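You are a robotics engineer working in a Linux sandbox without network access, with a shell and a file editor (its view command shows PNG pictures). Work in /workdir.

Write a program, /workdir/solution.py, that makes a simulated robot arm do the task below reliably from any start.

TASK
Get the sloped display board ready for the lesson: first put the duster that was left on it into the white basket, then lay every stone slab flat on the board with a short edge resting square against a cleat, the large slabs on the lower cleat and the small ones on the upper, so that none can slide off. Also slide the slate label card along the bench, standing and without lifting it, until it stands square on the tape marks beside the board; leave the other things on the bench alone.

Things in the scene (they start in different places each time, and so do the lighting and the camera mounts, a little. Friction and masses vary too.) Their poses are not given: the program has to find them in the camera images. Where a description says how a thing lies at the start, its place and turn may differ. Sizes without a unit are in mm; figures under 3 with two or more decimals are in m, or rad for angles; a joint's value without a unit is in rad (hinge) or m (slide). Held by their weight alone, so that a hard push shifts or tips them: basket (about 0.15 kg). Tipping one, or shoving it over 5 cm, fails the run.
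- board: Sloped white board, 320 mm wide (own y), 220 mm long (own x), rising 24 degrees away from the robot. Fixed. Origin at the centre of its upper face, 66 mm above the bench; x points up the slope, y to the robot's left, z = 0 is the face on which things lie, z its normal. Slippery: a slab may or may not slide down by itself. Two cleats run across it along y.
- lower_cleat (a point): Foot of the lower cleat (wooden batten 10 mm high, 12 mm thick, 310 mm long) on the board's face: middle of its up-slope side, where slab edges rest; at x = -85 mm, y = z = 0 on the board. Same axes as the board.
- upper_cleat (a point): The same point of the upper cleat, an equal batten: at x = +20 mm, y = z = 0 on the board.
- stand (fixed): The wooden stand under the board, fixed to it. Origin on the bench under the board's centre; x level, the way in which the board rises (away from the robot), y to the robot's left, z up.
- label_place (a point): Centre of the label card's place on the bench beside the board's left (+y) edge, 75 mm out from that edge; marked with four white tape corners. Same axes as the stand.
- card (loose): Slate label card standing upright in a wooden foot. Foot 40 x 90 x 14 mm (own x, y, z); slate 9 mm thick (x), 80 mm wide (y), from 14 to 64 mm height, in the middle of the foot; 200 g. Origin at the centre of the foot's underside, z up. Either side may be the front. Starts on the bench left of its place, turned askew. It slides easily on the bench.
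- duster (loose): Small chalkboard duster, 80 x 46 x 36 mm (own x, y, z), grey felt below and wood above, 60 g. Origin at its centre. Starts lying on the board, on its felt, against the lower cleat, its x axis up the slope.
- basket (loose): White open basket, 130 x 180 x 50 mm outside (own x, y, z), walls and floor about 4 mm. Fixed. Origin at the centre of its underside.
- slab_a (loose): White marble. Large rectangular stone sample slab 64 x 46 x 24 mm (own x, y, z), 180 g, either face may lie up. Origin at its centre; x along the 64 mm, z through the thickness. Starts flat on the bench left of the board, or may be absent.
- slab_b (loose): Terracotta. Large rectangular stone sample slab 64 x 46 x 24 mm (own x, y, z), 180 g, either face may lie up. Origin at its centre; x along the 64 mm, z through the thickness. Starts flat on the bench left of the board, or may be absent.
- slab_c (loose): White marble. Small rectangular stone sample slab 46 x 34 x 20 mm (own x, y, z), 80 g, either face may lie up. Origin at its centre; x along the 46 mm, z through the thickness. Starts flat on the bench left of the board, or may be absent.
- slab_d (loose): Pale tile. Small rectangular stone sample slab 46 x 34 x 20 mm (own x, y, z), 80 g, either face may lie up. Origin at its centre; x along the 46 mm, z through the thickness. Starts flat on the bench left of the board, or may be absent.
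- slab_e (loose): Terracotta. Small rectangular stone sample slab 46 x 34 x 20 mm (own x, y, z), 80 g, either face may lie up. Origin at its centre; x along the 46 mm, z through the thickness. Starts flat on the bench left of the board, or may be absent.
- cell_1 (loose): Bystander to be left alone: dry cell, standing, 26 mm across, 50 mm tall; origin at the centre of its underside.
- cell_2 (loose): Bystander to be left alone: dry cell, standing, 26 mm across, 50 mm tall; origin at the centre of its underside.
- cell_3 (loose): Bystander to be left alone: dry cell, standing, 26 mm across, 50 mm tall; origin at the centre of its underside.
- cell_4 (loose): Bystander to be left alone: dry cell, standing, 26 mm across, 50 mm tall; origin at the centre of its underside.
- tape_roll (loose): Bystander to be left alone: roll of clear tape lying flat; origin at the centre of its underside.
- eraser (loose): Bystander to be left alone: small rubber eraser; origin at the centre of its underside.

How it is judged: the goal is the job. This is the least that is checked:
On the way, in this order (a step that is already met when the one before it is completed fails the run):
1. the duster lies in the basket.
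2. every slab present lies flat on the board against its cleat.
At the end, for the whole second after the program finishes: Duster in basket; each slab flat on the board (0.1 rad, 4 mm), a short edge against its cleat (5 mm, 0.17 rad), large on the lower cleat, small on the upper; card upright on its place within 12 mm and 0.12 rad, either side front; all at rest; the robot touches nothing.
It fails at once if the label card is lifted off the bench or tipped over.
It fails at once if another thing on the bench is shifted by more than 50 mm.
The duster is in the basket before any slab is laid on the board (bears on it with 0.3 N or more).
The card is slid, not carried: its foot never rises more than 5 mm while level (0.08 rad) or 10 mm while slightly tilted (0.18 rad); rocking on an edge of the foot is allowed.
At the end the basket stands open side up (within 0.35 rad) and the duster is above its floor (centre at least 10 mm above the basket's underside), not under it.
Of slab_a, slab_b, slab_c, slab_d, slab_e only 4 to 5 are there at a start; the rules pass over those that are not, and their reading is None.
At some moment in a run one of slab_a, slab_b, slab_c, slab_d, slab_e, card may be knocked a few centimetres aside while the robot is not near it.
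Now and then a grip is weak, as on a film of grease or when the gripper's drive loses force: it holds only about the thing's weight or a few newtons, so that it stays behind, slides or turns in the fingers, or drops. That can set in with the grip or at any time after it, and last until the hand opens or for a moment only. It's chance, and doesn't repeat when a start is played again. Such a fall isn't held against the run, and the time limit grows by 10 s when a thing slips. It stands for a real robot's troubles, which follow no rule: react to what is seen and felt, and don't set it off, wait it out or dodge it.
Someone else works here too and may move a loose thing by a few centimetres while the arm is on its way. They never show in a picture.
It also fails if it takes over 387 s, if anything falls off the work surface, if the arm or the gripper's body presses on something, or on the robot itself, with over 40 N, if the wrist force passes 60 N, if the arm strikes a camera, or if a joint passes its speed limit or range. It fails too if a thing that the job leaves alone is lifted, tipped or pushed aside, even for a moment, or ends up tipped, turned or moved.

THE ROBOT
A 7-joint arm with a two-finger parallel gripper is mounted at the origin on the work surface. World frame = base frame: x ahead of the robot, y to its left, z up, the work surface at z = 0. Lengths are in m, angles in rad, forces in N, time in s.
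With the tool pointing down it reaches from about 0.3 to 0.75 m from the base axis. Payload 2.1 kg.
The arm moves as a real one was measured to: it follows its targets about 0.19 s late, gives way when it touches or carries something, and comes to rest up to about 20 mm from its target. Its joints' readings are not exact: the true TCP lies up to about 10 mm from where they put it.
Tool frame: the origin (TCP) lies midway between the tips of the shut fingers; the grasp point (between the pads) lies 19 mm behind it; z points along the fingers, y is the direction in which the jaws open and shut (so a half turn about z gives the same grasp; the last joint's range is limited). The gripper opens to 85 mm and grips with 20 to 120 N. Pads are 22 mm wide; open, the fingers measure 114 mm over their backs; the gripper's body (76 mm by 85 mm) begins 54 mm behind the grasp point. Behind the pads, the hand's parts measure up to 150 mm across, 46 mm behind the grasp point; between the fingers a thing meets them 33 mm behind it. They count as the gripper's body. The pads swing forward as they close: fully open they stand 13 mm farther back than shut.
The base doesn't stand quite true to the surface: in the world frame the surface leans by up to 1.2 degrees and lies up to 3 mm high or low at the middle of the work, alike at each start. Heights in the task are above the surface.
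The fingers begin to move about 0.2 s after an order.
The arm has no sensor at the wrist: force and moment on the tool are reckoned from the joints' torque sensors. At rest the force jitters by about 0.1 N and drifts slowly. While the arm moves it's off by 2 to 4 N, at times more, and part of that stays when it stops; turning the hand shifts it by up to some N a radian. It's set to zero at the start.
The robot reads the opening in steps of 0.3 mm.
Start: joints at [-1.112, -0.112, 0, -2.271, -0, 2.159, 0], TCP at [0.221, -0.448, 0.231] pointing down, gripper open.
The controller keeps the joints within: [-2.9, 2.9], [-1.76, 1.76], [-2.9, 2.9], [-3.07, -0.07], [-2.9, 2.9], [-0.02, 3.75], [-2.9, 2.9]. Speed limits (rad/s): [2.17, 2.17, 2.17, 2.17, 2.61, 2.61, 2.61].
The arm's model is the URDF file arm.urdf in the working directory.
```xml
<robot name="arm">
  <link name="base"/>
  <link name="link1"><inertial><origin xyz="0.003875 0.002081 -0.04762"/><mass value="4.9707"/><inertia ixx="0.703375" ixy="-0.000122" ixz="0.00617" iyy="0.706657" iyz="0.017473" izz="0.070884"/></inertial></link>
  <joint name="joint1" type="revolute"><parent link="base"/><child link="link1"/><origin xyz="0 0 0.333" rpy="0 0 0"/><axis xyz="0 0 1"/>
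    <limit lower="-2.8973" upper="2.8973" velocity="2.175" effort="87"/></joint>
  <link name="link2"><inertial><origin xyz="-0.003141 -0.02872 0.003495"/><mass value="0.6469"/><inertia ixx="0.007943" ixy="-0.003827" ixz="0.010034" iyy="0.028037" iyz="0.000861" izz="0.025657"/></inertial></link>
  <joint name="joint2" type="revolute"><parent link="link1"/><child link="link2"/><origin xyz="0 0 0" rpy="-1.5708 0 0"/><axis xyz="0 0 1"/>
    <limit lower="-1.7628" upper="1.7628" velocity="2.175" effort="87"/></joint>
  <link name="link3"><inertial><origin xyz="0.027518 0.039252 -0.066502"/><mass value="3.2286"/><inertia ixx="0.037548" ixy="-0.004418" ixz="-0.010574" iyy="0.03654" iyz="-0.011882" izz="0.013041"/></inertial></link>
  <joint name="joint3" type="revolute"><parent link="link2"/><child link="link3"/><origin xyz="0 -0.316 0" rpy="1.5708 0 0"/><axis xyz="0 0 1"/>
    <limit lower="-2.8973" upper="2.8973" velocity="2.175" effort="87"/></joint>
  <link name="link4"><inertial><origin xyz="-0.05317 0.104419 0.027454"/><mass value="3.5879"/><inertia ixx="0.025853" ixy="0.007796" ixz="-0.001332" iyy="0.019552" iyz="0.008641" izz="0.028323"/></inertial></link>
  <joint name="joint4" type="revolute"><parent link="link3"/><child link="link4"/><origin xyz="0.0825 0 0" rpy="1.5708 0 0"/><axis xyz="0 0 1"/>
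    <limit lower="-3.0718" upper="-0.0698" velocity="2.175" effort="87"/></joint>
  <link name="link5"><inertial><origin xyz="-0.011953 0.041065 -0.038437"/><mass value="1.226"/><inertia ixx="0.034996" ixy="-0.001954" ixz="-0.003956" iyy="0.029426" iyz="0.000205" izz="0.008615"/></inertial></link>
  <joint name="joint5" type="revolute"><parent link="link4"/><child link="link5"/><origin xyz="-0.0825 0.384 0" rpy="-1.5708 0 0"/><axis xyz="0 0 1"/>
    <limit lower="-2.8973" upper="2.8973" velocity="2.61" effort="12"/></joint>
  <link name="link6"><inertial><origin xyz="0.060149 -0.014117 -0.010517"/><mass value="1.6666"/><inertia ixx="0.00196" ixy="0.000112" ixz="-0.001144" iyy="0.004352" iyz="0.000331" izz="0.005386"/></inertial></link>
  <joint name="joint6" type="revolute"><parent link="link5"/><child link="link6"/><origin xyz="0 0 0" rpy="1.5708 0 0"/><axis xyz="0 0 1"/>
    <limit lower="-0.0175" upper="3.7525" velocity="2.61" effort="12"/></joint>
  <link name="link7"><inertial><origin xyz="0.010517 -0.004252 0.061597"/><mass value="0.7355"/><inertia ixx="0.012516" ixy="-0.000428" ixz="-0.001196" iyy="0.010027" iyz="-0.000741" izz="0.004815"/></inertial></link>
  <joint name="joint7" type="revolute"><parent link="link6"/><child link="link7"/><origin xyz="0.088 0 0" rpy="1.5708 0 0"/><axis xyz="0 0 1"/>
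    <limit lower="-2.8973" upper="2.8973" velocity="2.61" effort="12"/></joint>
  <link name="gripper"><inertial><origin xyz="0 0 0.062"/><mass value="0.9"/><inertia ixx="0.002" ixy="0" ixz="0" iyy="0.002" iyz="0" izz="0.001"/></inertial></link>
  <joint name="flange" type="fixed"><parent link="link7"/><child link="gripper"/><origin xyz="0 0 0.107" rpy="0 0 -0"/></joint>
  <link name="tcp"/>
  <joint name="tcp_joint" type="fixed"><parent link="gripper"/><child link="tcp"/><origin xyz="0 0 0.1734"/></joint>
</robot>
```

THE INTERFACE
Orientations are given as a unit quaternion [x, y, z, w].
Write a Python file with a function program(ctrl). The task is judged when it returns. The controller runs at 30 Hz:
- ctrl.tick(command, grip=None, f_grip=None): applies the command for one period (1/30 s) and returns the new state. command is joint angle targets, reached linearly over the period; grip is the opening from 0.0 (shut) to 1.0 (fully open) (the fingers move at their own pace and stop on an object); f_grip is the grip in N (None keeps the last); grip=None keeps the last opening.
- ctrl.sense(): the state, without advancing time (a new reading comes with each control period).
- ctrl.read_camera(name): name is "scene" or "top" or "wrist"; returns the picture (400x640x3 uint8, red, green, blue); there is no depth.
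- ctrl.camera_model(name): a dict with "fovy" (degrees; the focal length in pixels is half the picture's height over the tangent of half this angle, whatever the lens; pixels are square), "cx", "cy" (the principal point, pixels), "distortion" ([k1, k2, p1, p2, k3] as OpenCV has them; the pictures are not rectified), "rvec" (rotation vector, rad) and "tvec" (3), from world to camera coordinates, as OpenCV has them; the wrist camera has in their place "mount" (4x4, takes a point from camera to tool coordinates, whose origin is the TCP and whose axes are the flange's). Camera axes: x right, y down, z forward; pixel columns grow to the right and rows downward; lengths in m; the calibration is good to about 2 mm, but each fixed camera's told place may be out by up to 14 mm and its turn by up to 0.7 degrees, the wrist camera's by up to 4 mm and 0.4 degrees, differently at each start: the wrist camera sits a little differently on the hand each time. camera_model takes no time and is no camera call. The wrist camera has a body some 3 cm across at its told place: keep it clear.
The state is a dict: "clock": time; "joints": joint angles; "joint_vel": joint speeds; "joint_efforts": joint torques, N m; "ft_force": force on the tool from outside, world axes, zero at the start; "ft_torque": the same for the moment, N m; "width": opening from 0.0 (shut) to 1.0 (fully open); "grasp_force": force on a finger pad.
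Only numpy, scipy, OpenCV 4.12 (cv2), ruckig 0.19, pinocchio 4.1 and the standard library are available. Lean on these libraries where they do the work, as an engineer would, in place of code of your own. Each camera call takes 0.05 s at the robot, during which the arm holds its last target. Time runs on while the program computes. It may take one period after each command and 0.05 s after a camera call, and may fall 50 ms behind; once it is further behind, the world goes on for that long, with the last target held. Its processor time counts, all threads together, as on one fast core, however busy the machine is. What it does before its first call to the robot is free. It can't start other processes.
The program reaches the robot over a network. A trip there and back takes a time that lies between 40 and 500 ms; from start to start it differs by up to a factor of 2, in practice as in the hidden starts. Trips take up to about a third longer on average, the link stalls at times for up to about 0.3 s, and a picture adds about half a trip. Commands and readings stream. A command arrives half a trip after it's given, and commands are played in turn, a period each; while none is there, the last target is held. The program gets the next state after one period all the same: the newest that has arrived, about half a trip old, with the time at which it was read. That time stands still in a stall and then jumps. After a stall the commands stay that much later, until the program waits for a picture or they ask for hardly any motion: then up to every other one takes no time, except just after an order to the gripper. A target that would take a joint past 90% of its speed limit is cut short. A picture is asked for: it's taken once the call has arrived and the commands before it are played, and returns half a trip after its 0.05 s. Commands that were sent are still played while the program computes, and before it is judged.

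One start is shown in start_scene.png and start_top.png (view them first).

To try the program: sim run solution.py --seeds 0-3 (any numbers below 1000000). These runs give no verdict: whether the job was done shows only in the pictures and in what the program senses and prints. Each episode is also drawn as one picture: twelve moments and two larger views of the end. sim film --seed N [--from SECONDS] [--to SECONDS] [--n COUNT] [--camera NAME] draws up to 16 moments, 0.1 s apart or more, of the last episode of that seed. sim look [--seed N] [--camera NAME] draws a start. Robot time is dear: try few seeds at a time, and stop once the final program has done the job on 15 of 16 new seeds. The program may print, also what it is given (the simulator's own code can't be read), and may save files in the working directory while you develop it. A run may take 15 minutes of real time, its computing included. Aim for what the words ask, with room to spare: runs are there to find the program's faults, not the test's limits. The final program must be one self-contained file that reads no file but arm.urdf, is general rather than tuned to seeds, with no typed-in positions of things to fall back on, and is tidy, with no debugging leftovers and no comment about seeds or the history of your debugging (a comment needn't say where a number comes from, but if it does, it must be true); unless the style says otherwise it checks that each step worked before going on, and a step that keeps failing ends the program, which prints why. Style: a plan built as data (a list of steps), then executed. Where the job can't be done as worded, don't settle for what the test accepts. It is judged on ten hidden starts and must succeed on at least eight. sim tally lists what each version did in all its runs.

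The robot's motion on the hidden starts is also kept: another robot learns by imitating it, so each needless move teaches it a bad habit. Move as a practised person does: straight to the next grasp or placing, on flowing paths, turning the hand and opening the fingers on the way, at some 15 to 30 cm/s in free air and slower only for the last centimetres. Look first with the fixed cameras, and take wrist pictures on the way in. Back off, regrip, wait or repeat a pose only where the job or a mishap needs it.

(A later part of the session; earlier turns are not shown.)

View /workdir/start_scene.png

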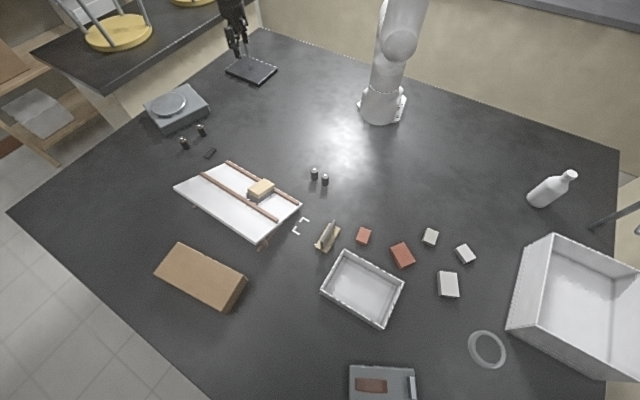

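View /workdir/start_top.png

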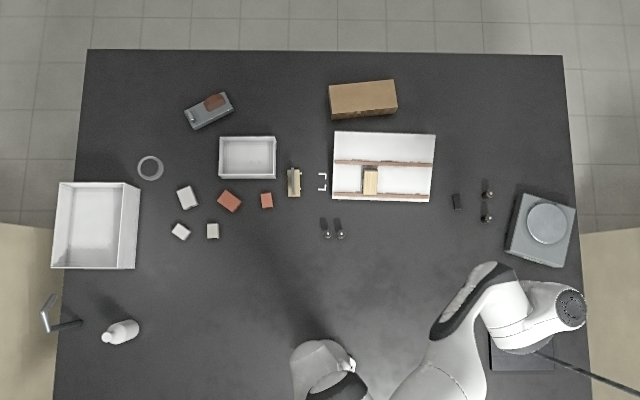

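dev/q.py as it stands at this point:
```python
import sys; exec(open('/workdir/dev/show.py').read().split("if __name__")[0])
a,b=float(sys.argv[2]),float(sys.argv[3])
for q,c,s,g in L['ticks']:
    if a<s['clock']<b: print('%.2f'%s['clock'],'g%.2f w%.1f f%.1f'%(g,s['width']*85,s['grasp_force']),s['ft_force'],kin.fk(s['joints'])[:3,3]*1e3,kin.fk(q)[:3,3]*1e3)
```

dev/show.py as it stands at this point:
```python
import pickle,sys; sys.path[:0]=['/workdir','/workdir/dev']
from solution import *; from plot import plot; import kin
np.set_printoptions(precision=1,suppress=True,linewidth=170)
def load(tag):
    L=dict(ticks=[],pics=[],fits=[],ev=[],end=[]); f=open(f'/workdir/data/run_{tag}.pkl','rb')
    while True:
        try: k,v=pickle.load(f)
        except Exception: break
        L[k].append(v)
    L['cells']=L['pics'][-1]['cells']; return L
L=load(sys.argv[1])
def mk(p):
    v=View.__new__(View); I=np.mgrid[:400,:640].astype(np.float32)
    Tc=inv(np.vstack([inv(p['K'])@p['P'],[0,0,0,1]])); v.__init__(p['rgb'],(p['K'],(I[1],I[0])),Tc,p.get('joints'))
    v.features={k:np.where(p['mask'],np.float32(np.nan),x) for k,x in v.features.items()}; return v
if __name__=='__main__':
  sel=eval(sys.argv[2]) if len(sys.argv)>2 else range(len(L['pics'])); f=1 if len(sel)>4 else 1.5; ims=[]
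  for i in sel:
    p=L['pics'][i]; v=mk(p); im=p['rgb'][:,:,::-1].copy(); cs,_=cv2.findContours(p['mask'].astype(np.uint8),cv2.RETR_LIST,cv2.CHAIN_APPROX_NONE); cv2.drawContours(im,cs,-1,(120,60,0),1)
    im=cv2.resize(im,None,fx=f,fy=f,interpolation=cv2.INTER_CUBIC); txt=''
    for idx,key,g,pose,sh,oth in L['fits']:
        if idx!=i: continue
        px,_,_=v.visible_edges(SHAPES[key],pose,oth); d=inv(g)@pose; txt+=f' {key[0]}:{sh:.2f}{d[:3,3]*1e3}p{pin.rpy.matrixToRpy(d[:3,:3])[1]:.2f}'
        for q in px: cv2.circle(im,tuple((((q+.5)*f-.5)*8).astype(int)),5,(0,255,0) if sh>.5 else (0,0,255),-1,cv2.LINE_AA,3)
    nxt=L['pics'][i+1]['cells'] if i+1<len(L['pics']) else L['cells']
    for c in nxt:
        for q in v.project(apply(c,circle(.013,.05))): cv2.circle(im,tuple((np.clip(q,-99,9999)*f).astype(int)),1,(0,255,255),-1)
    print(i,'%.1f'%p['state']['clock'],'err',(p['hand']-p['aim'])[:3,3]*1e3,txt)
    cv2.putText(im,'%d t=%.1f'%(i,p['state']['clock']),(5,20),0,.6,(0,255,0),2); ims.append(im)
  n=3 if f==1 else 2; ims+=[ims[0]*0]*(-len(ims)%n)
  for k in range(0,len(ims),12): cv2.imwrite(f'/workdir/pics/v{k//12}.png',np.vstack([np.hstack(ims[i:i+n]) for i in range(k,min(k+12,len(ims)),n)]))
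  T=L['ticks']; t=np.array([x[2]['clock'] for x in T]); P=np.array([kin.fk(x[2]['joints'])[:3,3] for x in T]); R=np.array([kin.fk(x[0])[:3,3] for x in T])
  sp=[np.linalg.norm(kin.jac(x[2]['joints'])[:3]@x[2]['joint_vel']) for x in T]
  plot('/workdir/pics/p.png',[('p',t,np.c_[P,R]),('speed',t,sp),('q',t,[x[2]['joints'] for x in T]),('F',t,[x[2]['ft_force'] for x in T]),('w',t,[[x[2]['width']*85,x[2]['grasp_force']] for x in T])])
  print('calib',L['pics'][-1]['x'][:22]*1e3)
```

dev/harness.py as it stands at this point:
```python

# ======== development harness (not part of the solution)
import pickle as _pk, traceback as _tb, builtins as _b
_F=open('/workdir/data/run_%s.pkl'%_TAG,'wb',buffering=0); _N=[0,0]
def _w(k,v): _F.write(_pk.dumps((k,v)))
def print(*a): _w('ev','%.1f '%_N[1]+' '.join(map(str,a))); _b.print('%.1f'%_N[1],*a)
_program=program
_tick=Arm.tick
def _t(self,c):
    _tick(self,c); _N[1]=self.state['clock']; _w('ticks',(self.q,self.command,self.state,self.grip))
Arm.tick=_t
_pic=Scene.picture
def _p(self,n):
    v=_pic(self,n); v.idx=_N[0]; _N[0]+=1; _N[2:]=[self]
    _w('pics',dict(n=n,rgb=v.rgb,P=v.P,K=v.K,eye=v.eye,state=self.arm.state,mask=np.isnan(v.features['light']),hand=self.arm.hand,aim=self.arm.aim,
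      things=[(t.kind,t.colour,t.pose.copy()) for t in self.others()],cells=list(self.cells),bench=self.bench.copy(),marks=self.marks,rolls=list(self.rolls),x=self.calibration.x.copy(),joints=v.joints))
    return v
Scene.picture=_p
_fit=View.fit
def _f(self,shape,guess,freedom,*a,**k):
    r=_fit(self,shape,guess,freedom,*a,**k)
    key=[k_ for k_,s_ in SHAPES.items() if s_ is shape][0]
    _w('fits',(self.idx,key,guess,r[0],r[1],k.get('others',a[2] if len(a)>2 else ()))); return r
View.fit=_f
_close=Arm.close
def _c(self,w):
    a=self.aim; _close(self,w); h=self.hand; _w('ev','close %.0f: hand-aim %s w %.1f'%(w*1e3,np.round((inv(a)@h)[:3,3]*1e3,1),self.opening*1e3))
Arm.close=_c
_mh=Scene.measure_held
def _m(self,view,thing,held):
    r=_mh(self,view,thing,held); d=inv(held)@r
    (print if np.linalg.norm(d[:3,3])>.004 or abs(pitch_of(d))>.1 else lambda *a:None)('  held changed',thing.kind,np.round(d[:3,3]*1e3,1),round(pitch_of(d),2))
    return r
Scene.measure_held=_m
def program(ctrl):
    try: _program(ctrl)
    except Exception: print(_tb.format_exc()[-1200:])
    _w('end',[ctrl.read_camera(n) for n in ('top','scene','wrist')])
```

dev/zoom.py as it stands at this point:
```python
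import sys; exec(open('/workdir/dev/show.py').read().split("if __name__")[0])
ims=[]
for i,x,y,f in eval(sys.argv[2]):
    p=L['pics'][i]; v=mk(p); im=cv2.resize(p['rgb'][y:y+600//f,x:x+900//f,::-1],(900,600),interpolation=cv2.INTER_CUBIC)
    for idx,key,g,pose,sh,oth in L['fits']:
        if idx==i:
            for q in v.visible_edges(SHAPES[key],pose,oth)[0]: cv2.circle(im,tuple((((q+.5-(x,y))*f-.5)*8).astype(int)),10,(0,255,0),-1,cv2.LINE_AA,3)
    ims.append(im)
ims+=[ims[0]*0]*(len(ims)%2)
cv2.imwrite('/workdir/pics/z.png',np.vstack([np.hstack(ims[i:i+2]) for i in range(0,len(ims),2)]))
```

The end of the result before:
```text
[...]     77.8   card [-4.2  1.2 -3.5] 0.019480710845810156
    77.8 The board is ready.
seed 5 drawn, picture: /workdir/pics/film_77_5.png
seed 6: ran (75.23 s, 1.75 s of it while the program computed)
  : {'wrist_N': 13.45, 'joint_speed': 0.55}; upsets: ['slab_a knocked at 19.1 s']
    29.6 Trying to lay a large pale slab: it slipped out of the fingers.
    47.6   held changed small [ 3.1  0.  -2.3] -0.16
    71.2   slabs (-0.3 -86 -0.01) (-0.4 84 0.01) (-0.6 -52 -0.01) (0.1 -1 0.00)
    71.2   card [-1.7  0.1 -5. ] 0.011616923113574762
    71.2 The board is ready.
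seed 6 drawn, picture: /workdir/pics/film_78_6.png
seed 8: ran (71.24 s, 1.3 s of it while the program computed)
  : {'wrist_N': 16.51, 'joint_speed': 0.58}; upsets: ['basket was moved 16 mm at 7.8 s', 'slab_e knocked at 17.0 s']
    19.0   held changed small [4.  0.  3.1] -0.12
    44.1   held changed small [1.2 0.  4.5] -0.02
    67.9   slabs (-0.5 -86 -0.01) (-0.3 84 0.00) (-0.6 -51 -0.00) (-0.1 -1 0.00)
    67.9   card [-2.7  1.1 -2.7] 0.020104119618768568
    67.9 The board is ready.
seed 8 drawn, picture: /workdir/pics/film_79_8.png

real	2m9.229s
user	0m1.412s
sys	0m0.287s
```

```bash
cd /workdir; cat > dev/ends.py <<'E'
import sys; tags=sys.argv[1:]; exec(open('/workdir/dev/show.py').read().split("if __name__")[0])
ims=[]
for t in tags:
    L=load(t); p=L['pics'][-1]; im=(L['end'][0][2] if L['end'] else p['rgb'])[20:300,:,::-1].copy(); cv2.putText(im,t,(5,20),0,.7,(0,255,0),2); ims.append(im)
ims+=[ims[0]*0]*(-len(ims)%3)
cv2.imwrite('/workdir/pics/e.png',np.vstack([np.hstack(ims[i:i+3]) for i in range(0,len(ims),3)]))
E
python3 dev/ends.py 1 2 4 5 6 8; cat > dev/held.py <<'E'
import sys; tags=sys.argv[1:]; exec(open('/workdir/dev/show.py').read().split("if __name__")[0])
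ims=[]
for t in tags:
    L=load(t)
    for e in L['ev']:
        if 'held changed' not in e: continue
        tt=float(e.split()[0]); i=min(k for k,p in enumerate(L['pics']) if p['state']['clock']>tt); p=L['pics'][i]; v=mk(p); f=3; x,y=240,170
        F=[r for r in L['fits'] if r[0]==i and r[1][0] in('small','large','duster')]; n=1 if F[0][4]>=.75 else 15; r=max(F[:n],key=lambda r:r[4])
        im=cv2.resize(p['rgb'][y:y+180,x:x+200,::-1],None,fx=f,fy=f,interpolation=cv2.INTER_CUBIC)
        for pose,c in ((F[0][2],(0,0,255)),(r[3],(0,255,0))):
            for q in v.visible_edges(SHAPES[r[1]],pose,())[0]: cv2.circle(im,tuple((((q+.5-(x,y))*f-.5)*8).astype(int)),10,c,-1,cv2.LINE_AA,3)
        g=[s['grasp_force'] for _,_,s,_ in L['ticks'] if tt-2.5<s['clock']<tt]
        cv2.putText(im,f'{t} {e[19:]} {F[0][4]:.2f} {r[4]:.2f} f{min(g):.0f}',(5,20),0,.55,(255,0,0),2); ims.append(im)
ims+=[ims[0]*0]*(-len(ims)%3)
cv2.imwrite('/workdir/pics/z.png',np.vstack([np.hstack(ims[i:i+3]) for i in range(0,len(ims),3)]))
E
python3 dev/held.py 1 4 5 6 8; python3 - <<'E'
import sys; sys.argv=['','1']; exec(open('/workdir/dev/show.py').read().split("if __name__")[0])
for t in '124568':
    L=load(t); print(t,[e[6:].replace('hand-aim ','') for e in L['ev'] if e.startswith('close')]); print(L['pics'][-1]['x'][:22]*1e3)
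E
```

View /workdir/pics/e.png

View /workdir/pics/z.png

View /workdir/pics/film_74_2.png

```text
1 ['43: [-1.8 -0.2 -0.6] w 43.0', '34: [0.9 2.4 0.5] w 32.2', '46: [-0.5 -0.7  0.8] w 44.3', '34: [ 2.5 -1.6  0.7] w 32.2', '46: [-1.   1.  -0.3] w 44.6', '34: [ 1.1 -1.6  0.1] w 31.9', '9: [ 2.1  3.1 -2.4] w 8.3']
[ 8.   4.1  7.5 -0.5 23.2 -6.  26.9  3.5 -1.  -0.5 -0.7 -0.   1.1  7.8 -8.8  3.4  8.5  2.8  2.9 -1.5  3.3 12.8]
2 ['43: [-2.4  0.8 -1.1] w 43.0', '46: [-0.6  0.3  1.1] w 44.3', '34: [ 1.  -0.5 -0.9] w 32.5', '34: [ 1.5 -1.7 -0.5] w 32.2', '34: [ 1.9 -1.5 -0.7] w 32.2', '34: [ 2.8 -1.3 -0.4] w 32.5', '9: [-0.6  1.6 -1.6] w 8.3']
[-0.3  1.   3.   1.8 16.7 -3.9 20.9  0.3 -1.4 -0.5  1.7 -1.   1.1  3.5  3.8  1.7 -3.6  0.6 -1.2 -0.4  3.9 12.4]
4 ['43: [-1.5  0.2 -1.1] w 43.0', '46: [ 2.1 -1.6  1.1] w 44.3', '34: [ 0.7  2.  -0.4] w 32.5', '34: [ 0.4 -0.9  0.6] w 32.2', '46: [ 2.7 -1.3 -0.6] w 44.6', '34: [ 0.8 -1.4  0.7] w 32.2', '9: [-0.5  2.7 -1.4] w 8.3']
[ -3.2  -2.1   0.1  -3.3  21.1 -10.1  21.8   0.6   1.6  -2.4   0.1   2.2   2.2   5.7  -6.2  -2.2   3.8  -1.3  -4.6  -2.1   9.   14.7]
5 ['43: [-2.7 -0.7 -0.9] w 43.0', '46: [ 0.  -0.1  1.3] w 44.3', '34: [ 0.2  1.8 -0.4] w 32.5', '34: [ 1.4 -0.7  0.1] w 32.2', '46: [0.1 0.5 1. ] w 44.3', '34: [-0.8  1.9  0.2] w 32.2', '9: [-1.3 -3.  -1. ] w 8.3']
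[-1.9 -2.1 -0.9 -5.3 24.6 -6.2 11.2 -0.3  2.4 -1.9  1.   1.5  1.4  4.7 -1.7 -2.5 -0.5 -2.  -2.7 -1.6  9.  17.2]
6 ['43: [-2.6 -0.3 -1.1] w 42.7', '34: [0.8 1.7 1. ] w 31.9', '46: [ 1.1 -1.5  0.5] w 44.3', '46: [ 2.  -1.2  0.7] w 44.3', '34: [0.2 1.8 1.1] w 31.5', '34: [-0.4  1.4  0.3] w 31.9', '9: [-0.6  2.6 -1.4] w 8.0']
[ 2.7  3.   4.3 -2.  26.3 -4.5 13.3 -0.6 -0.2  0.   1.   2.2  1.7 -0.4 -2.3 -2.4  1.5 -5.9  3.1 -0.4  3.9 15.9]
8 ['43: [-2.7  0.8 -1. ] w 43.0', '34: [1.1 2.4 0.2] w 32.2', '46: [ 3.2 -1.1  0.2] w 44.6', '34: [1.  2.5 0.1] w 32.2', '34: [ 0.7 -1.4 -1. ] w 32.5', '9: [-1.2  1.2 -1.3] w 8.3']
[-3.5  0.5  2.5  0.2 24.5 -5.8 12.8  1.9 -0.6 -0.5  3.  -0.4  0.2 -1.3 -1.   0.9  0.1 -3.5 -1.9 -0.5  7.6 10.7]
```

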